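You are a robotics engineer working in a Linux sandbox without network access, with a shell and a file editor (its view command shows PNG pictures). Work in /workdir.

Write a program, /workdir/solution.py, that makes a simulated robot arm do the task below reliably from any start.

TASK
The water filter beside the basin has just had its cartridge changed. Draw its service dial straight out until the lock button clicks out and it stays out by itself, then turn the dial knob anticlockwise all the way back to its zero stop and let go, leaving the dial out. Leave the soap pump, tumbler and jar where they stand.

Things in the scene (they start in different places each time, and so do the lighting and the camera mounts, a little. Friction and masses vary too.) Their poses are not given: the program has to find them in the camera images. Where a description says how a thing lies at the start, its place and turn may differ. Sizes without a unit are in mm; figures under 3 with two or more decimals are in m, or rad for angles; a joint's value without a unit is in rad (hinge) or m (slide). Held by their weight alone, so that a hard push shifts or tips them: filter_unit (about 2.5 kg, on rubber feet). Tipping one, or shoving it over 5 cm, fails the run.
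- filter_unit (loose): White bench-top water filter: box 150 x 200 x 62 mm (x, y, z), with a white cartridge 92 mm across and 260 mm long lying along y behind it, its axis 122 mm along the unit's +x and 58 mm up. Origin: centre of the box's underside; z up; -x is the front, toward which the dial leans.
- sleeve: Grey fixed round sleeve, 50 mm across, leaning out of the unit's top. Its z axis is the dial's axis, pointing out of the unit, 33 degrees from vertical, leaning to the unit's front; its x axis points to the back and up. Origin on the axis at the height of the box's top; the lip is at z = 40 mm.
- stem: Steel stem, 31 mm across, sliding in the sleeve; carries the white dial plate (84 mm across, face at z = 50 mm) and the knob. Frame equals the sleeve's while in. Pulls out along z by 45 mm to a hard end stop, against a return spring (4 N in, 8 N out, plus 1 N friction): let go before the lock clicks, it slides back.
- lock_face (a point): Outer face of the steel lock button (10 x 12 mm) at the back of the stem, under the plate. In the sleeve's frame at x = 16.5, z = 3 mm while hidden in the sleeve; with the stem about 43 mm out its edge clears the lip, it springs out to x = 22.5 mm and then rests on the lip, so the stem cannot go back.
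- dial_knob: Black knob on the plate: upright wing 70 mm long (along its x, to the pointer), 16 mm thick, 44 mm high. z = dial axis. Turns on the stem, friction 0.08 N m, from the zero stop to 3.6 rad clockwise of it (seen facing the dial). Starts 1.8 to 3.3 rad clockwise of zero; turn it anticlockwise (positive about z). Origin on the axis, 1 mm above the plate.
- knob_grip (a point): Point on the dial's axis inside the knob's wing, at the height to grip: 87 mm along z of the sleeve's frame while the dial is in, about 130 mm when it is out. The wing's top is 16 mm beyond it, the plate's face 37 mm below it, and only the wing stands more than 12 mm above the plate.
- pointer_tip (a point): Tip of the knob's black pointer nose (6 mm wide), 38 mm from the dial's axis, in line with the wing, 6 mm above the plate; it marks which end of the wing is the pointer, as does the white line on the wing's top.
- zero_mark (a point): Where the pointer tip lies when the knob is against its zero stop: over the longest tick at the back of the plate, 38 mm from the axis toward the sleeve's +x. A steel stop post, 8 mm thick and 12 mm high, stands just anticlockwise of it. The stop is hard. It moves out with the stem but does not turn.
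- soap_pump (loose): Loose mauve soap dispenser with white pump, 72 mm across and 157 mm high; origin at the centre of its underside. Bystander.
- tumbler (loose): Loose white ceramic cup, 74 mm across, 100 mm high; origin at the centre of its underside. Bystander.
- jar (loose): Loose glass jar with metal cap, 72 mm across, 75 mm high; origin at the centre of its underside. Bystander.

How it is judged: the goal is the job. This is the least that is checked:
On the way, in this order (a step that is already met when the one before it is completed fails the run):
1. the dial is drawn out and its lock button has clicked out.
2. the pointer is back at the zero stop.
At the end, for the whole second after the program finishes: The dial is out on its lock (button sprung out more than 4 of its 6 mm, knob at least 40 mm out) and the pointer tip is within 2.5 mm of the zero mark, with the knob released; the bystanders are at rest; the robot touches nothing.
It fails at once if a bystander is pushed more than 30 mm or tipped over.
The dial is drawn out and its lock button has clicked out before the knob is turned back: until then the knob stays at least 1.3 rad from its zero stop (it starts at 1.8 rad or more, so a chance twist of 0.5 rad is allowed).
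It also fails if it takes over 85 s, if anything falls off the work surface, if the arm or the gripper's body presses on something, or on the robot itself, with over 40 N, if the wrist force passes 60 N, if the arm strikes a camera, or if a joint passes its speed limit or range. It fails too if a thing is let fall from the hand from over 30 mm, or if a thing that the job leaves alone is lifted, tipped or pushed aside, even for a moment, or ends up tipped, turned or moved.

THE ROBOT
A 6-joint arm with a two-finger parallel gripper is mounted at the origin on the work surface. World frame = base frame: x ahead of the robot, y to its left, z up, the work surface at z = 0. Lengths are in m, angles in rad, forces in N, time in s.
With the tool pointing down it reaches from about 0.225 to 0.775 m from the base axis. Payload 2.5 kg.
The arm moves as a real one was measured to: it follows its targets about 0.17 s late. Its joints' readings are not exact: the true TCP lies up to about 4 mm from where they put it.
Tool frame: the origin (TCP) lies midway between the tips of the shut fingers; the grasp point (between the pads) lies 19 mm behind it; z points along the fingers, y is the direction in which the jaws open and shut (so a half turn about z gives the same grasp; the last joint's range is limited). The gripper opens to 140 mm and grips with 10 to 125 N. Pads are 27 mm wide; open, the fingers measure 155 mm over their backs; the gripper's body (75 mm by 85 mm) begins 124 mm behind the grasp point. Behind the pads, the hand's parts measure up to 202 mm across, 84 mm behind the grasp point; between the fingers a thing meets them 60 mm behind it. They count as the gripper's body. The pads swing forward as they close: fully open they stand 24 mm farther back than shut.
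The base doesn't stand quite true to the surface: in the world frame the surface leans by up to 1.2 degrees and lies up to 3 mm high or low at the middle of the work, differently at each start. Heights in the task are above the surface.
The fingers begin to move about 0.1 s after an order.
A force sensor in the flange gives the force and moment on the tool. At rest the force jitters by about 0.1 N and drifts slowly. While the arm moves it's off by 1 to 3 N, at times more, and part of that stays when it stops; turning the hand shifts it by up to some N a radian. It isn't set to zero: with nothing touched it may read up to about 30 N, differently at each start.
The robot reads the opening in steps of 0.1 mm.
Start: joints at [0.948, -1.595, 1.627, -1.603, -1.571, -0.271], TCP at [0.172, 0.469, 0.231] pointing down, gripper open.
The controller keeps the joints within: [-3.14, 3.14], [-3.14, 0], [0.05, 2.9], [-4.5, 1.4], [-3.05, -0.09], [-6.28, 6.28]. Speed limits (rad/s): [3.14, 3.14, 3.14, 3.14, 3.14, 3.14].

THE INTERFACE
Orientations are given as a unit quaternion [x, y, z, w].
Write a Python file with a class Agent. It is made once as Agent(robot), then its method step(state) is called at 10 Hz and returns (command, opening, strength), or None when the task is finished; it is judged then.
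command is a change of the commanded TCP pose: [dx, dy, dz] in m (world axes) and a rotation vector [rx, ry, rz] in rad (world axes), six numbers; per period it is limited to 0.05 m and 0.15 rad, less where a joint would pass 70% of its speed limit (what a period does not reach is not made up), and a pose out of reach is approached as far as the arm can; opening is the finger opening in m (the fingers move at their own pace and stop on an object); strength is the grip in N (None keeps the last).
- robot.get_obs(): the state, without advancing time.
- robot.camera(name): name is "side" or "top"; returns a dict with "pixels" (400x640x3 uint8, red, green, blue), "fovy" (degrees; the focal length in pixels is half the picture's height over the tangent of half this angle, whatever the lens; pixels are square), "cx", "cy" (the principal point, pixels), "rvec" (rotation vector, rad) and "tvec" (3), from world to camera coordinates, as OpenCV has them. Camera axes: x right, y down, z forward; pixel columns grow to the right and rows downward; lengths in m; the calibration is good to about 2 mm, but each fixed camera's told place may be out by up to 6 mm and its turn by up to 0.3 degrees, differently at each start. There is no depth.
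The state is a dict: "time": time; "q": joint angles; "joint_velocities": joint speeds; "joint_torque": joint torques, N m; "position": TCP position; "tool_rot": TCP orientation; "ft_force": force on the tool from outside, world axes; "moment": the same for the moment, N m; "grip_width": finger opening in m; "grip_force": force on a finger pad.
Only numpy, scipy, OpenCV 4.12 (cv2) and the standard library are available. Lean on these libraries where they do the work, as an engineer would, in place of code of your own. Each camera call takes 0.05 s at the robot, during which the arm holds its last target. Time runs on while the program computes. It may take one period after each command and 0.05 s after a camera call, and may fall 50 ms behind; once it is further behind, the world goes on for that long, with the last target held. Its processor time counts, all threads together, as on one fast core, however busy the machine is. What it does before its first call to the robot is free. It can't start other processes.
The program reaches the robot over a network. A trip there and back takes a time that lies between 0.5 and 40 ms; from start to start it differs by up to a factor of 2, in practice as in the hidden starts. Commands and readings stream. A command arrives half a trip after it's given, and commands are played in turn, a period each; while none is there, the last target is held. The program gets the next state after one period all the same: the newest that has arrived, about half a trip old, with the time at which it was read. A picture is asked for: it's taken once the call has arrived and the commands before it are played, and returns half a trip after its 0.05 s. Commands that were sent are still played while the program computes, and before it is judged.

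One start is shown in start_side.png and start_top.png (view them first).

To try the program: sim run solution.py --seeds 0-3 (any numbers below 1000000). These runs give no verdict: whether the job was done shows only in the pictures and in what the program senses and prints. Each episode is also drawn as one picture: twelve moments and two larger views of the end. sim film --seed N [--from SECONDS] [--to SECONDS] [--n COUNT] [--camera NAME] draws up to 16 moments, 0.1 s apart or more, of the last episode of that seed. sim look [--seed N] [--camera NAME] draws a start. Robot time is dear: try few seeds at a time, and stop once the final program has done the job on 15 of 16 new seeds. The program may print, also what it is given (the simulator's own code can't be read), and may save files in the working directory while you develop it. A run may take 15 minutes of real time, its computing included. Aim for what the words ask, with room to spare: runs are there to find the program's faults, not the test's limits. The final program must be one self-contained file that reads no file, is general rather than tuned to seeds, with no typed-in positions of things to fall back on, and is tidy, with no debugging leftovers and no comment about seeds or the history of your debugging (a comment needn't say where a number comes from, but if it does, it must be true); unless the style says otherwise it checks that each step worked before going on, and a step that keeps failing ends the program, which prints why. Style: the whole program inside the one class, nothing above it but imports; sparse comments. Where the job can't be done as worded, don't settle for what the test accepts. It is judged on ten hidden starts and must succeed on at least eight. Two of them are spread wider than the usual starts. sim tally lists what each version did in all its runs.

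View /workdir/start_side.png

View /workdir/start_top.png

```bash
cd /workdir; ls -la; sim --help; sim run --help; sim look --help; sim film --help; nproc; python3 -V
```

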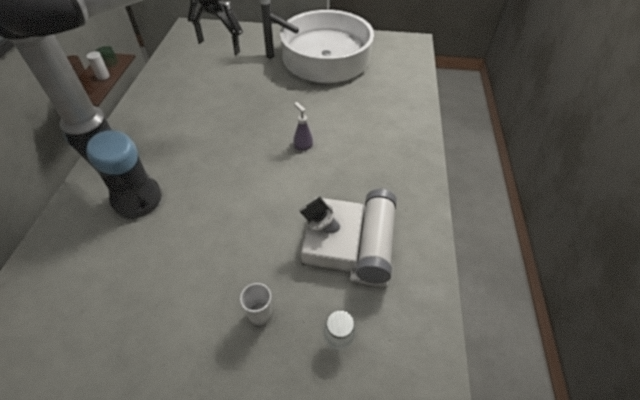

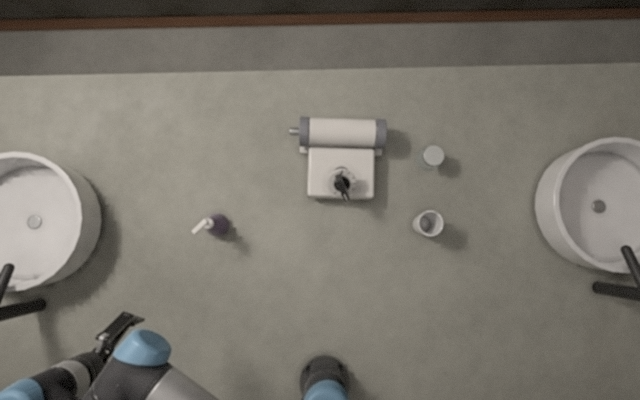

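```text
total 620
drwxr-xr-x  3 agent agent   4096 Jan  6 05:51 .
drwxr-xr-x 23 root  root    4096 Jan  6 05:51 ..
drwxr-xr-x  2 agent agent   4096 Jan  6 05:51 pics
-rw-r--r--  1 agent agent 316362 Jan  1  1970 start_side.png
-rw-r--r--  1 agent agent 302734 Jan  1  1970 start_top.png
usage: sim [-h] {run,look,film,tally} ...

positional arguments:
  {run,look,film,tally}

options:
  -h, --help            show this help message and exit
usage: sim run [-h] [--seeds SEEDS] [--film] program

positional arguments:
  program

options:
  -h, --help     show this help message and exit
  --seeds SEEDS
  --film
usage: sim look [-h] [--seed SEED] [--camera CAMERA]

options:
  -h, --help       show this help message and exit
  --seed SEED
  --camera CAMERA
usage: sim film [-h] [--seed SEED] [--from START] [--to STOP] [--n N]
                [--camera CAMERA]

options:
  -h, --help       show this help message and exit
  --seed SEED
  --from START
  --to STOP
  --n N
  --camera CAMERA
4
Python 3.13.15
```

```bash
cd /workdir; mkdir -p data; cat > cap.py <<'E'
import numpy as np, pickle, time, os
class Agent:
    def __init__(s, robot):
        s.r=robot
    def step(s, st):
        d={'st':st}
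        for n in ('side','top'):
            d[n]=[s.r.camera(n) for i in range(4)]
        k=len(os.listdir('data'))
        pickle.dump(d,open('data/c_%d.pkl'%(time.time()*1000),'wb'))
        print(st); print({n:{k:v for k,v in d[n][0].items() if k!='pixels'} for n in ('side','top')})
        return None
E
sim run cap.py --seeds 0-3; ls data pics; sim look --seed 5; sim tally
```

```text
seed 0: ran (1.76 s)
  peaks (forces smoothed over 0.04 s; joint_speed as a share of its limit): {'wrist_N': 0.02, 'joint_speed': 0.0}
  printed:
    {'time': 0.0, 'q': array([ 0.9477  , -1.5945  ,  1.6272  , -1.6035  , -1.5708  , -0.271308]), 'joint_velocities': array([ 1.24210852e-04, -1.99337845e-04, -1.19036949e-03, -6.83522328e-05,
           -9.70840155e-04, -1.42814054e-04]), 'joint_torque': array([ 1.20634401e-02, -2.30278815e+01, -2.36771136e+01, -2.66407102e+00,
           -3.02268005e-02,  1.60126328e-02]), 'position': array([0.17229095, 0.46938714, 0.23119886]), 'tool_rot': array([8.19932059e-01, 5.72460844e-01, 2.34192641e-06, 1.12320904e-06]), 'ft_force': array([ 3.23529288,  5.62669748, -9.38698347]), 'moment': array([ 0.13964746, -0.18366074, -0.06066697]), 'grip_force': 0.0, 'grip_width': 0.14003000000000002}
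    {'side': {'fovy': 52.972250012795946, 'cx': 315.56582767498423, 'cy': 195.64759820279698, 'rvec': array([ 2.43614614,  0.15573282, -0.04883813]), 'tvec': array([-5.47243229e-01, -1.11336393e-03,  1.27016362e+00])}, 'top': {'fovy': 53.17475491429416, 'cx': 323.3914605282427, 'cy': 202.32766927967074, 'rvec': array([ 2.14454933, -2.16156908,  0.12483065]), 'tvec': array([-0.01561652,  0.56208297,  1.17786949])}}
seed 1: ran (1.73 s)
  peaks (forces smoothed over 0.04 s; joint_speed as a share of its limit): {'wrist_N': 0.02, 'joint_speed': 0.0}
  printed:
    {'time': 0.0, 'q': array([ 0.9477  , -1.5945  ,  1.6272  , -1.6035  , -1.5708  , -0.271296]), 'joint_velocities': array([-0.00021171,  0.00023961, -0.00076199, -0.00035545,  0.00098638,
            0.00078828]), 'joint_torque': array([-4.35067680e-01, -2.22436056e+01, -2.37057405e+01, -2.69506460e+00,
            2.79212561e-03,  3.72631867e-02]), 'position': array([0.17229095, 0.46938714, 0.23119886]), 'tool_rot': array([8.19935494e-01, 5.72455925e-01, 2.34193315e-06, 1.12319499e-06]), 'ft_force': array([ 0.67448199, -5.78585158, -2.43194005]), 'moment': array([-0.04990059,  0.02899273, -0.06228495]), 'grip_force': 0.0, 'grip_width': 0.14003000000000002}
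    {'side': {'fovy': 52.972250012795946, 'cx': 315.56582767498423, 'cy': 195.64759820279698, 'rvec': array([ 2.46087284,  0.10558833, -0.08630873]), 'tvec': array([-0.54640855,  0.02898984,  1.27760245])}, 'top': {'fovy': 53.17475491429416, 'cx': 323.3914605282427, 'cy': 202.32766927967074, 'rvec': array([ 2.1385931 , -2.18219323,  0.12618757]), 'tvec': array([0.00655544, 0.5589008 , 1.20183518])}}
seed 2: ran (1.74 s)
  peaks (forces smoothed over 0.04 s; joint_speed as a share of its limit): {'wrist_N': 0.02, 'joint_speed': 0.0}
  printed:
    {'time': 0.0, 'q': array([ 0.9477  , -1.5945  ,  1.6272  , -1.6035  , -1.5708  , -0.271296]), 'joint_velocities': array([-4.66133009e-04, -4.53012979e-04, -2.94103124e-05,  6.12832682e-04,
            3.78818312e-04, -7.51411739e-04]), 'joint_torque': array([ 1.19980042e-01, -2.33080418e+01, -2.36664238e+01, -2.65634898e+00,
           -2.33878632e-02, -2.88230442e-02]), 'position': array([0.17229095, 0.46938714, 0.23119886]), 'tool_rot': array([8.19935494e-01, 5.72455925e-01, 2.34193315e-06, 1.12319499e-06]), 'ft_force': array([-0.24718302, -1.8580106 , -8.16789626]), 'moment': array([ 0.06931649,  0.11213848, -0.02587521]), 'grip_force': 0.0, 'grip_width': 0.14003000000000002}
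    {'side': {'fovy': 52.972250012795946, 'cx': 315.56582767498423, 'cy': 195.64759820279698, 'rvec': array([ 2.47236194,  0.14582592, -0.02930473]), 'tvec': array([-0.56105145, -0.01257261,  1.27573952])}, 'top': {'fovy': 53.17475491429416, 'cx': 323.3914605282427, 'cy': 202.32766927967074, 'rvec': array([ 2.17460677, -2.14156965,  0.15652729]), 'tvec': array([-0.02822537,  0.56370215,  1.19683061])}}
seed 3: ran (1.75 s)
  peaks (forces smoothed over 0.04 s; joint_speed as a share of its limit): {'wrist_N': 0.03, 'joint_speed': 0.0}
  printed:
    {'time': 0.0, 'q': array([ 0.9477  , -1.5945  ,  1.6272  , -1.6035  , -1.5708  , -0.271296]), 'joint_velocities': array([-4.46850630e-04,  3.65094139e-04,  1.58119664e-06,  1.02877628e-03,
           -3.97596148e-04, -6.34652553e-04]), 'joint_torque': array([ 5.46261289e-01, -2.34939318e+01, -2.36645879e+01, -2.60527928e+00,
            2.98827257e-02, -5.77372212e-03]), 'position': array([0.17229095, 0.46938714, 0.23119886]), 'tool_rot': array([8.19935494e-01, 5.72455925e-01, 2.34193315e-06, 1.12319499e-06]), 'ft_force': array([2.78405881, 0.27309826, 0.81528253]), 'moment': array([-0.00043061, -0.03772053, -0.01082841]), 'grip_force': 0.0, 'grip_width': 0.14003000000000002}
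    {'side': {'fovy': 52.972250012795946, 'cx': 315.56582767498423, 'cy': 195.64759820279698, 'rvec': array([ 2.45831306,  0.15866921, -0.01967897]), 'tvec': array([-0.5352992 , -0.00779655,  1.23929794])}, 'top': {'fovy': 53.17475491429416, 'cx': 323.3914605282427, 'cy': 202.32766927967074, 'rvec': array([ 2.17754913, -2.12856741,  0.11276734]), 'tvec': array([-0.00547161,  0.53931265,  1.20246527])}}
4 run
data:
c_1799214745903.pkl
c_1799214746082.pkl
c_1799214746164.pkl
c_1799214746181.pkl

pics:
picture: /workdir/pics/look_1.png
version 1, cap.py: 4 runs, on seeds 0-3; peak wrist force 0 N, highest fall 0 mm, largest shift of a thing to be left alone 0 mm
The program as it stands hasn't run.
```

```bash
cd /workdir; cat > view.py <<'E'
import pickle,glob,cv2,numpy as np
rows=[]
for f in sorted(glob.glob('data/c_*.pkl')):
    d=pickle.load(open(f,'rb'))
    rows.append(np.hstack([d[n][0]['pixels'] for n in('side','top')]))
    for n in ('side','top'):
        c=d[n][0];R=cv2.Rodrigues(c['rvec'])[0];print(n,-R.T@c['tvec'], np.std(d[n][0]['pixels'].astype(float)-d[n][1]['pixels']))
cv2.imwrite('pics/v.png',np.vstack(rows)[:,:,::-1])
E
python3 view.py
```

View /workdir/pics/v.png

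View /workdir/pics/look_1.png

```text
side [ 0.59978473 -0.71677604  0.97414361] 2.9428127354901337
top [ 0.3928279  -0.01269685  1.25790931] 2.63738426837136
side [ 0.6556393  -0.71959036  0.99196652] 3.1666328728384476
top [ 0.41423161 -0.00421766  1.25905332] 2.830090741812214
side [ 0.63192287 -0.73075596  1.00454833] 3.0544266937493423
top [ 0.40038058 -0.00614865  1.261197  ] 2.8329825200965444
side [ 0.63996681 -0.74588561  0.97308229] 3.116329991898565
top [ 0.41132407 -0.02995532  1.23833472] 2.5022635134469913
```

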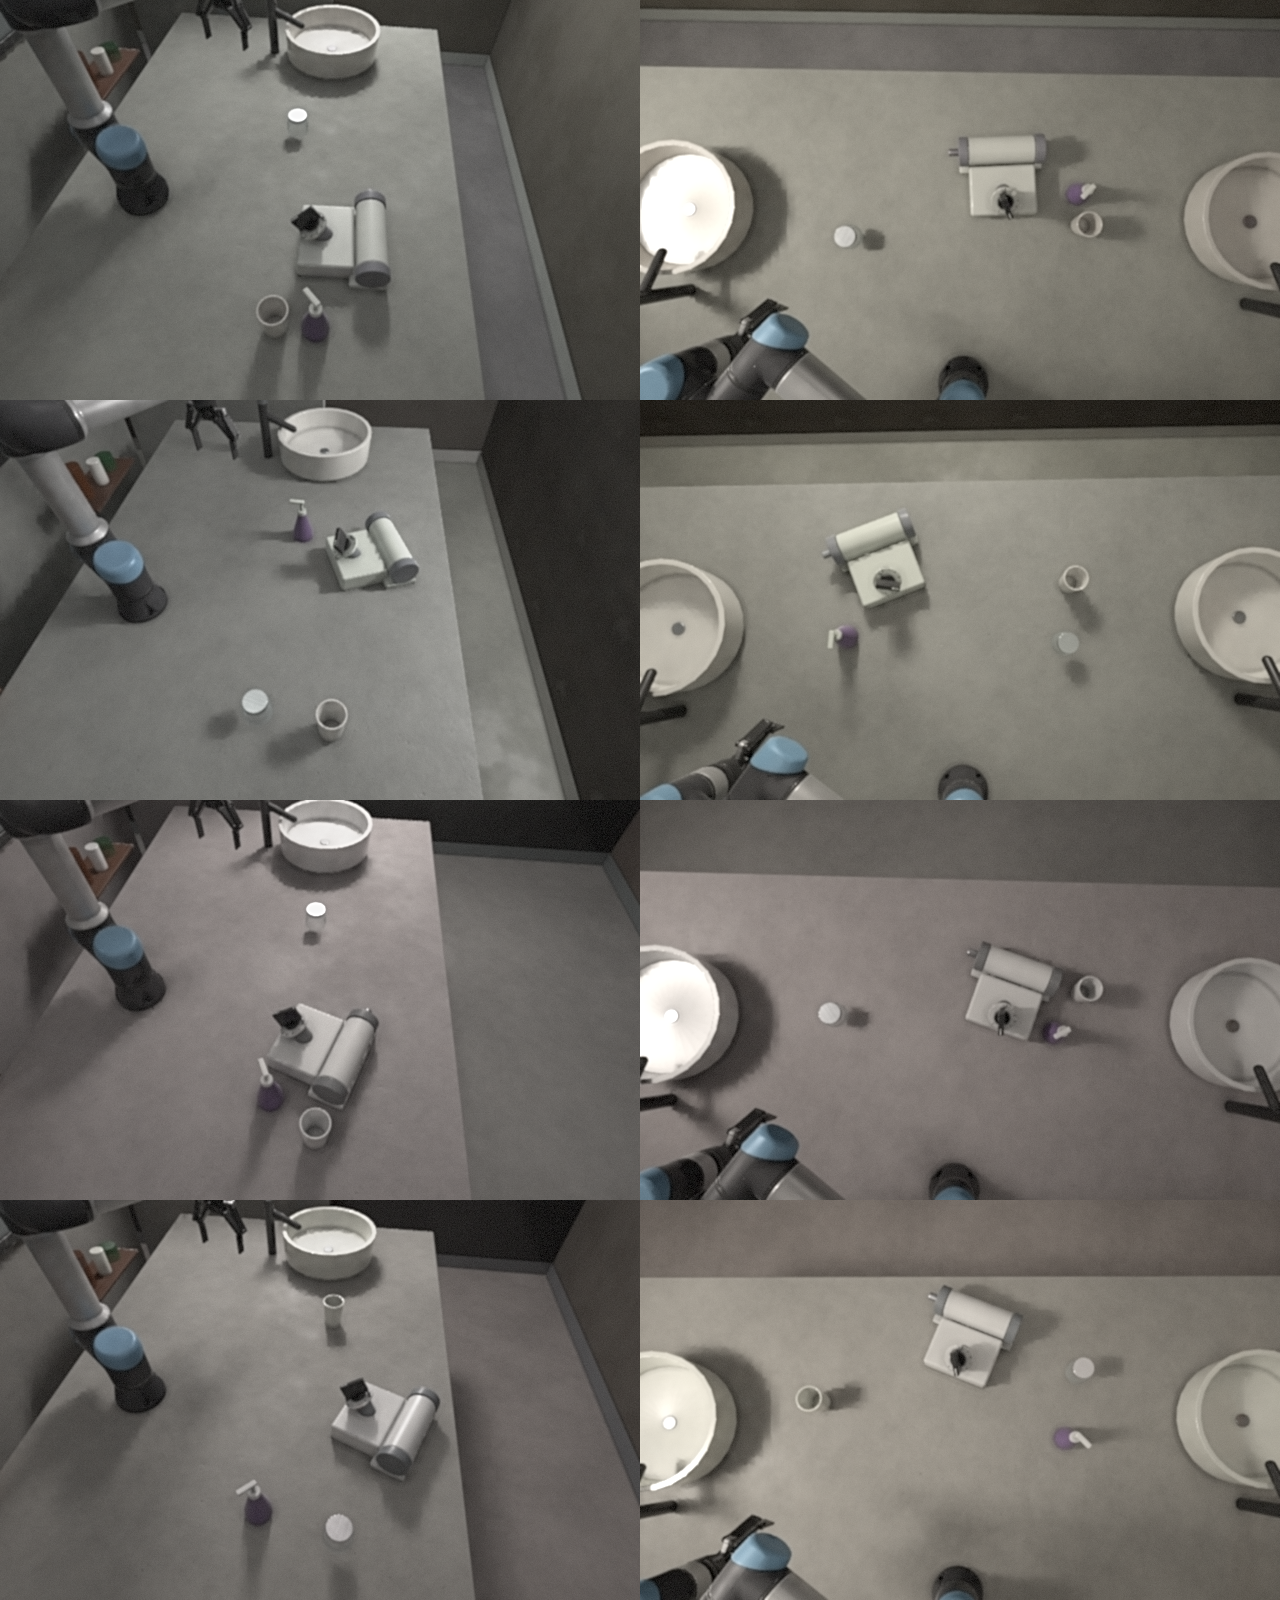

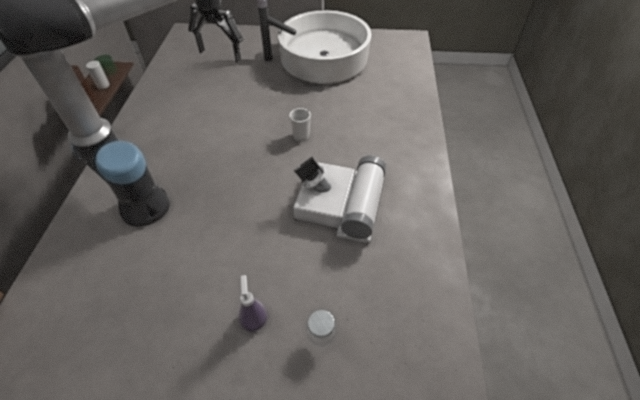

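```bash
cd /workdir; cat > view.py <<'E'
import pickle,glob,cv2,numpy as np
rows=[]
C=[((340,240),(362,178)),((370,152),(240,158)),((322,252),(372,190)),((382,222),(330,135))]
for f,cc in zip(sorted(glob.glob('data/c_*.pkl')),C):
    d=pickle.load(open(f,'rb'))
    r=[]
    for n,(x,y) in zip(('side','top'),cc):
        im=np.mean([c['pixels'] for c in d[n]],0)[y-58:y+58,x-65:x+65]
        im=(im/255)**0.7*255
        r.append(cv2.resize(im,None,fx=7,fy=7,interpolation=cv2.INTER_CUBIC))
    rows.append(np.hstack(r))
cv2.imwrite('pics/v.png',np.vstack(rows[:2])[:,:,::-1])
cv2.imwrite('pics/v2.png',np.vstack(rows[2:])[:,:,::-1])
E
python3 view.py
```

View /workdir/pics/v.png

View /workdir/pics/v2.png

```text
[ WARN:0@0.482] global loadsave.cpp:1063 imwrite_ Unsupported depth image for selected encoder is fallbacked to CV_8U.
```

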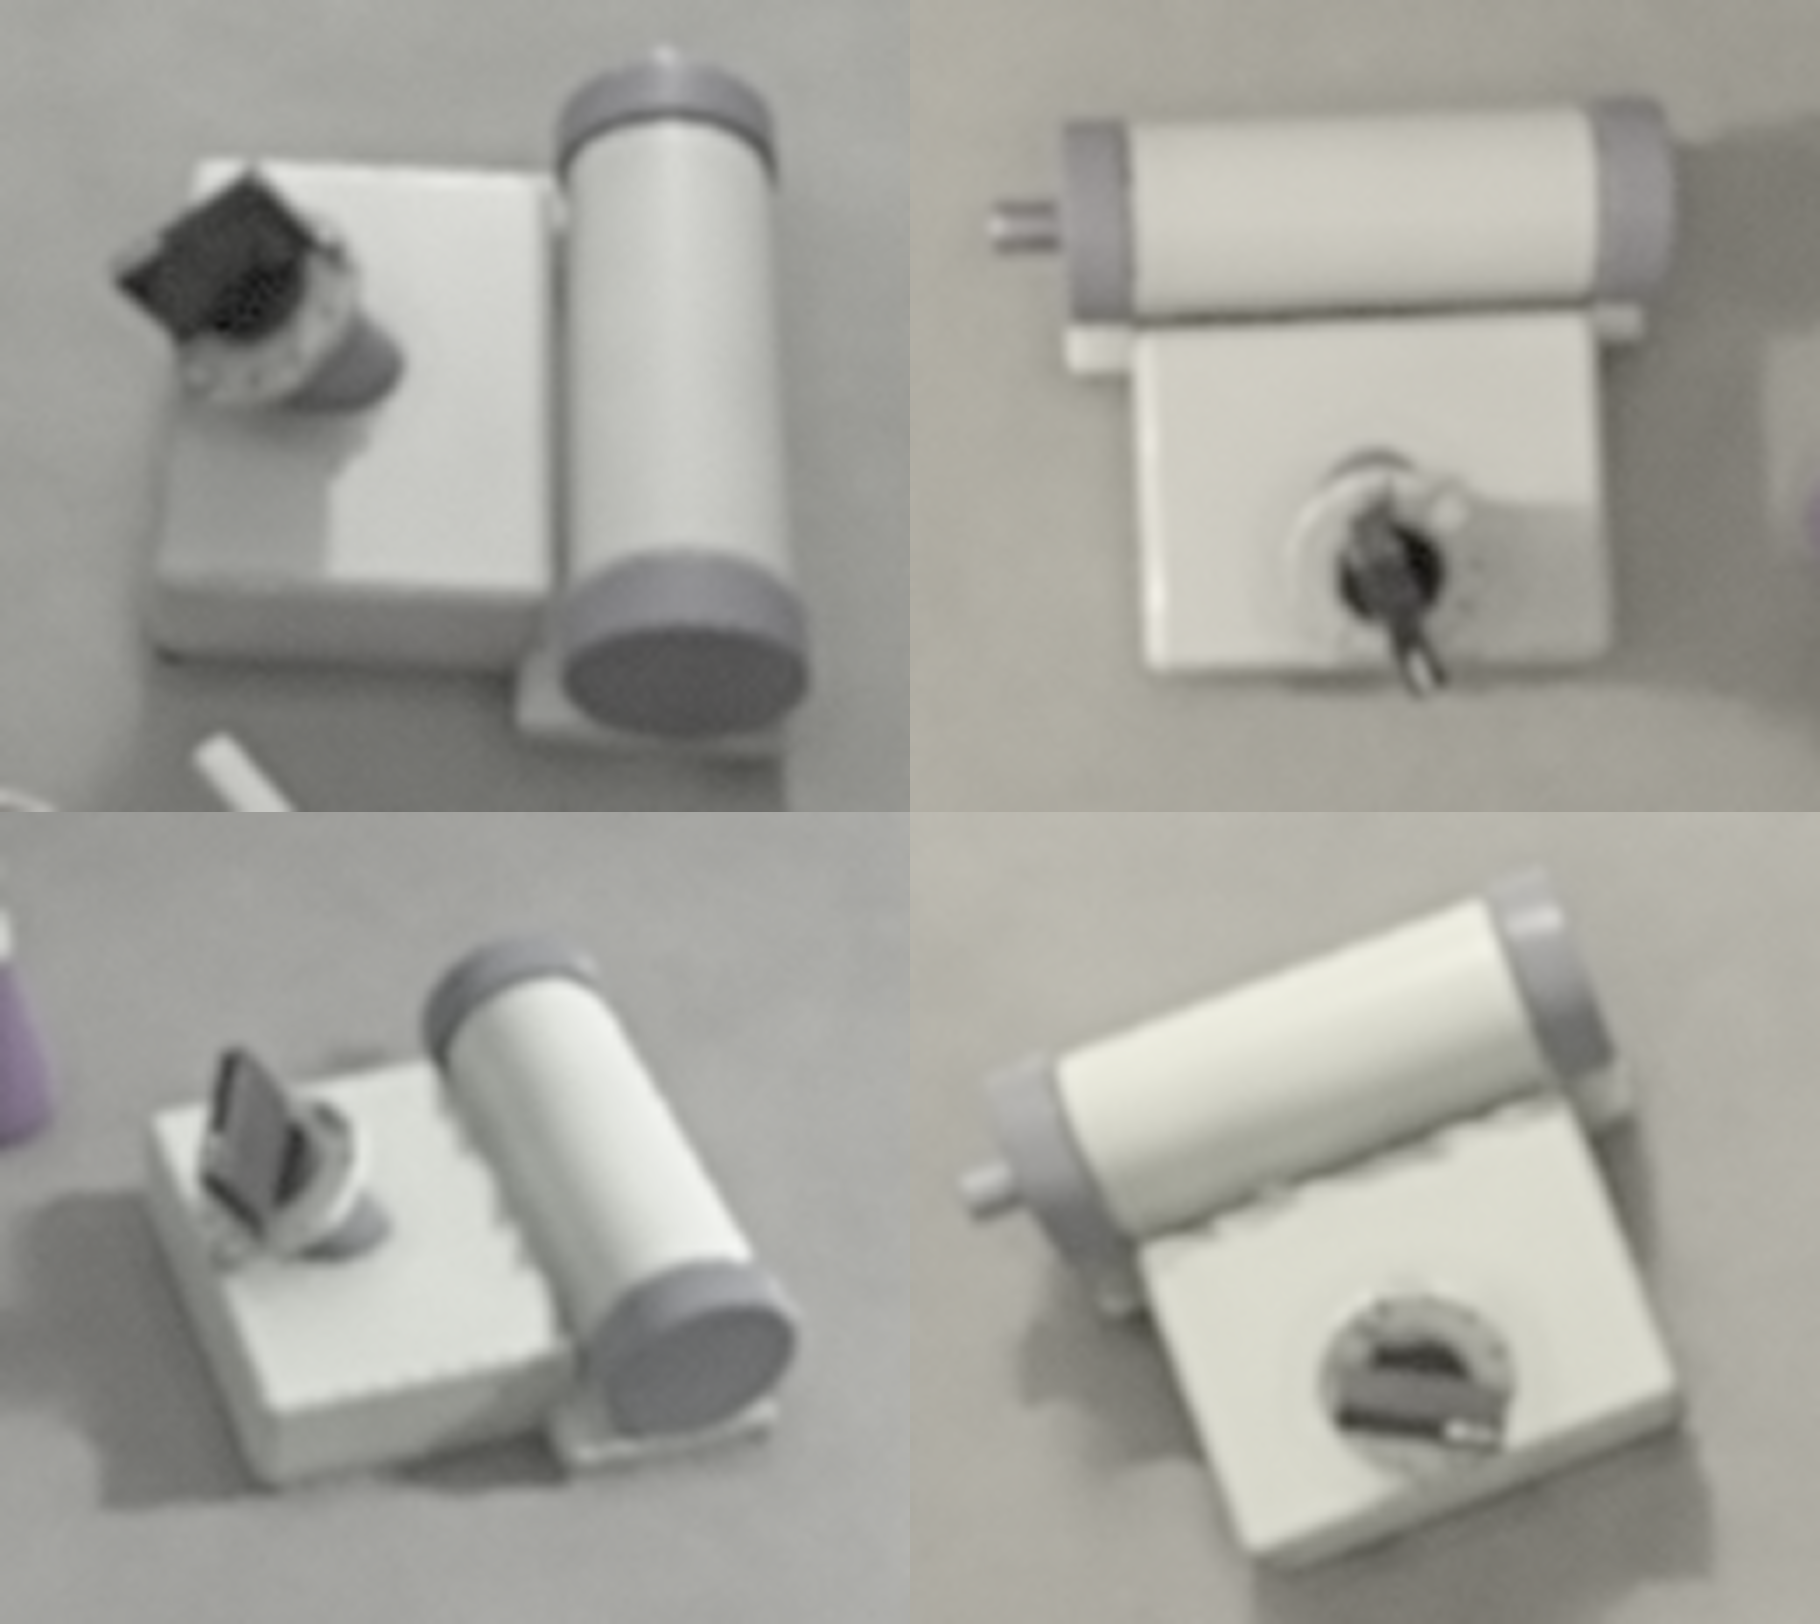

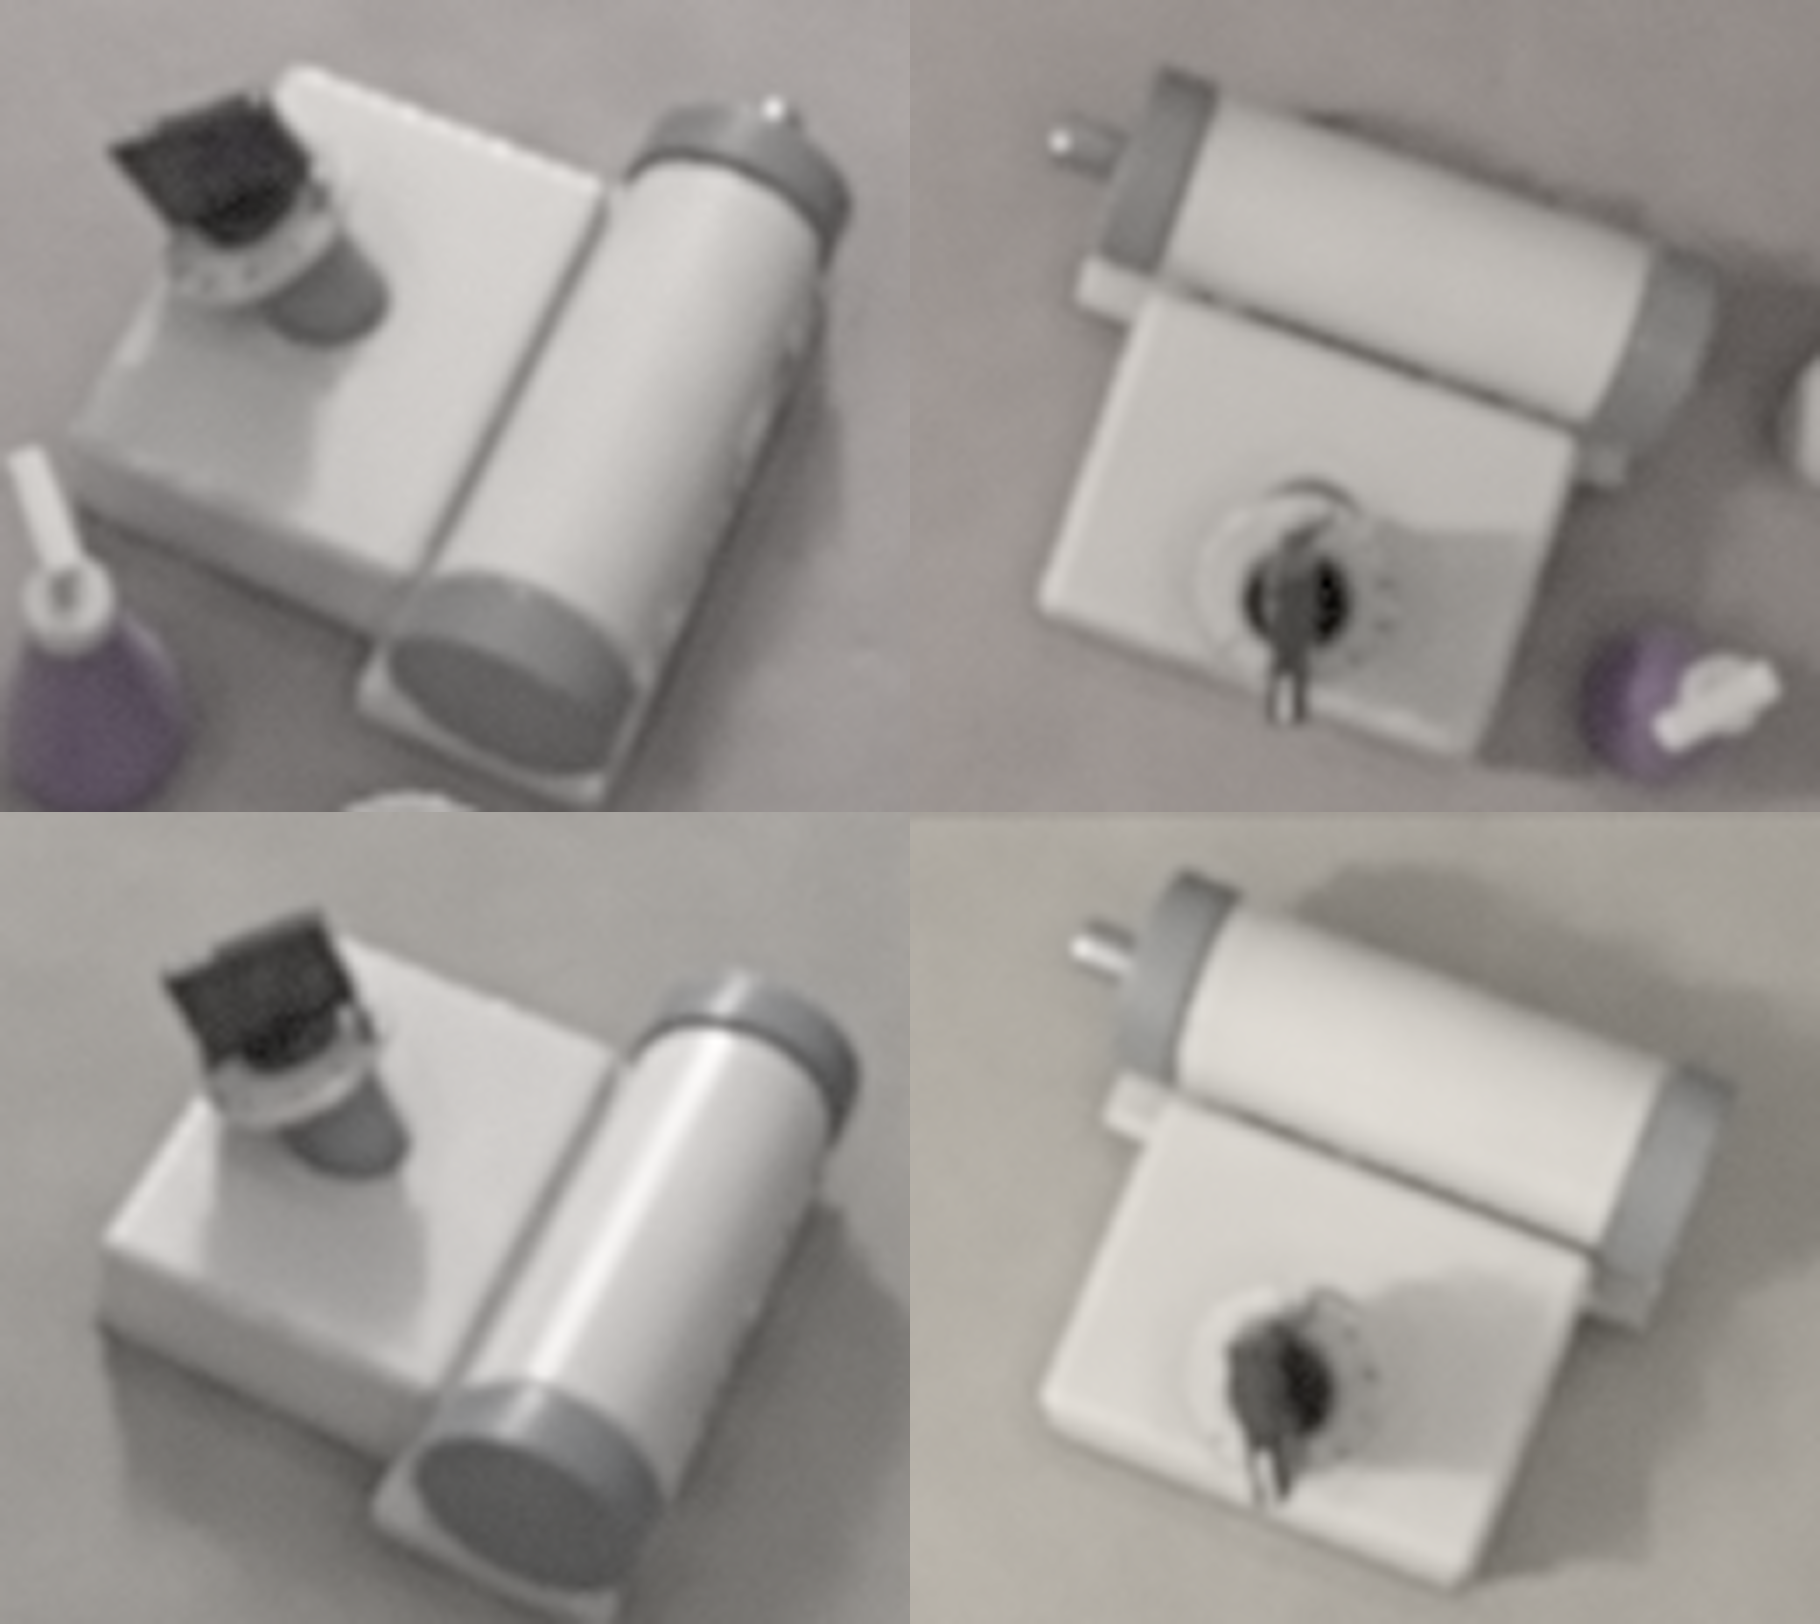

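```bash
cd /workdir; sed -i '/print/d' cap.py; sim run cap.py --seeds 4-15 | grep -c ran; cat > view.py <<'E'
import pickle,glob,cv2,numpy as np
rows=[]
for f in sorted(glob.glob('data/c_*.pkl'))[4:]:
    d=pickle.load(open(f,'rb'))
    rows.append(d['top'][0]['pixels'])
cv2.imwrite('pics/v.png',np.vstack([np.hstack(rows[i:i+3]) for i in range(0,12,3)])[:,:,::-1])
E
python3 view.py
```

View /workdir/pics/v.png

```text
12
```

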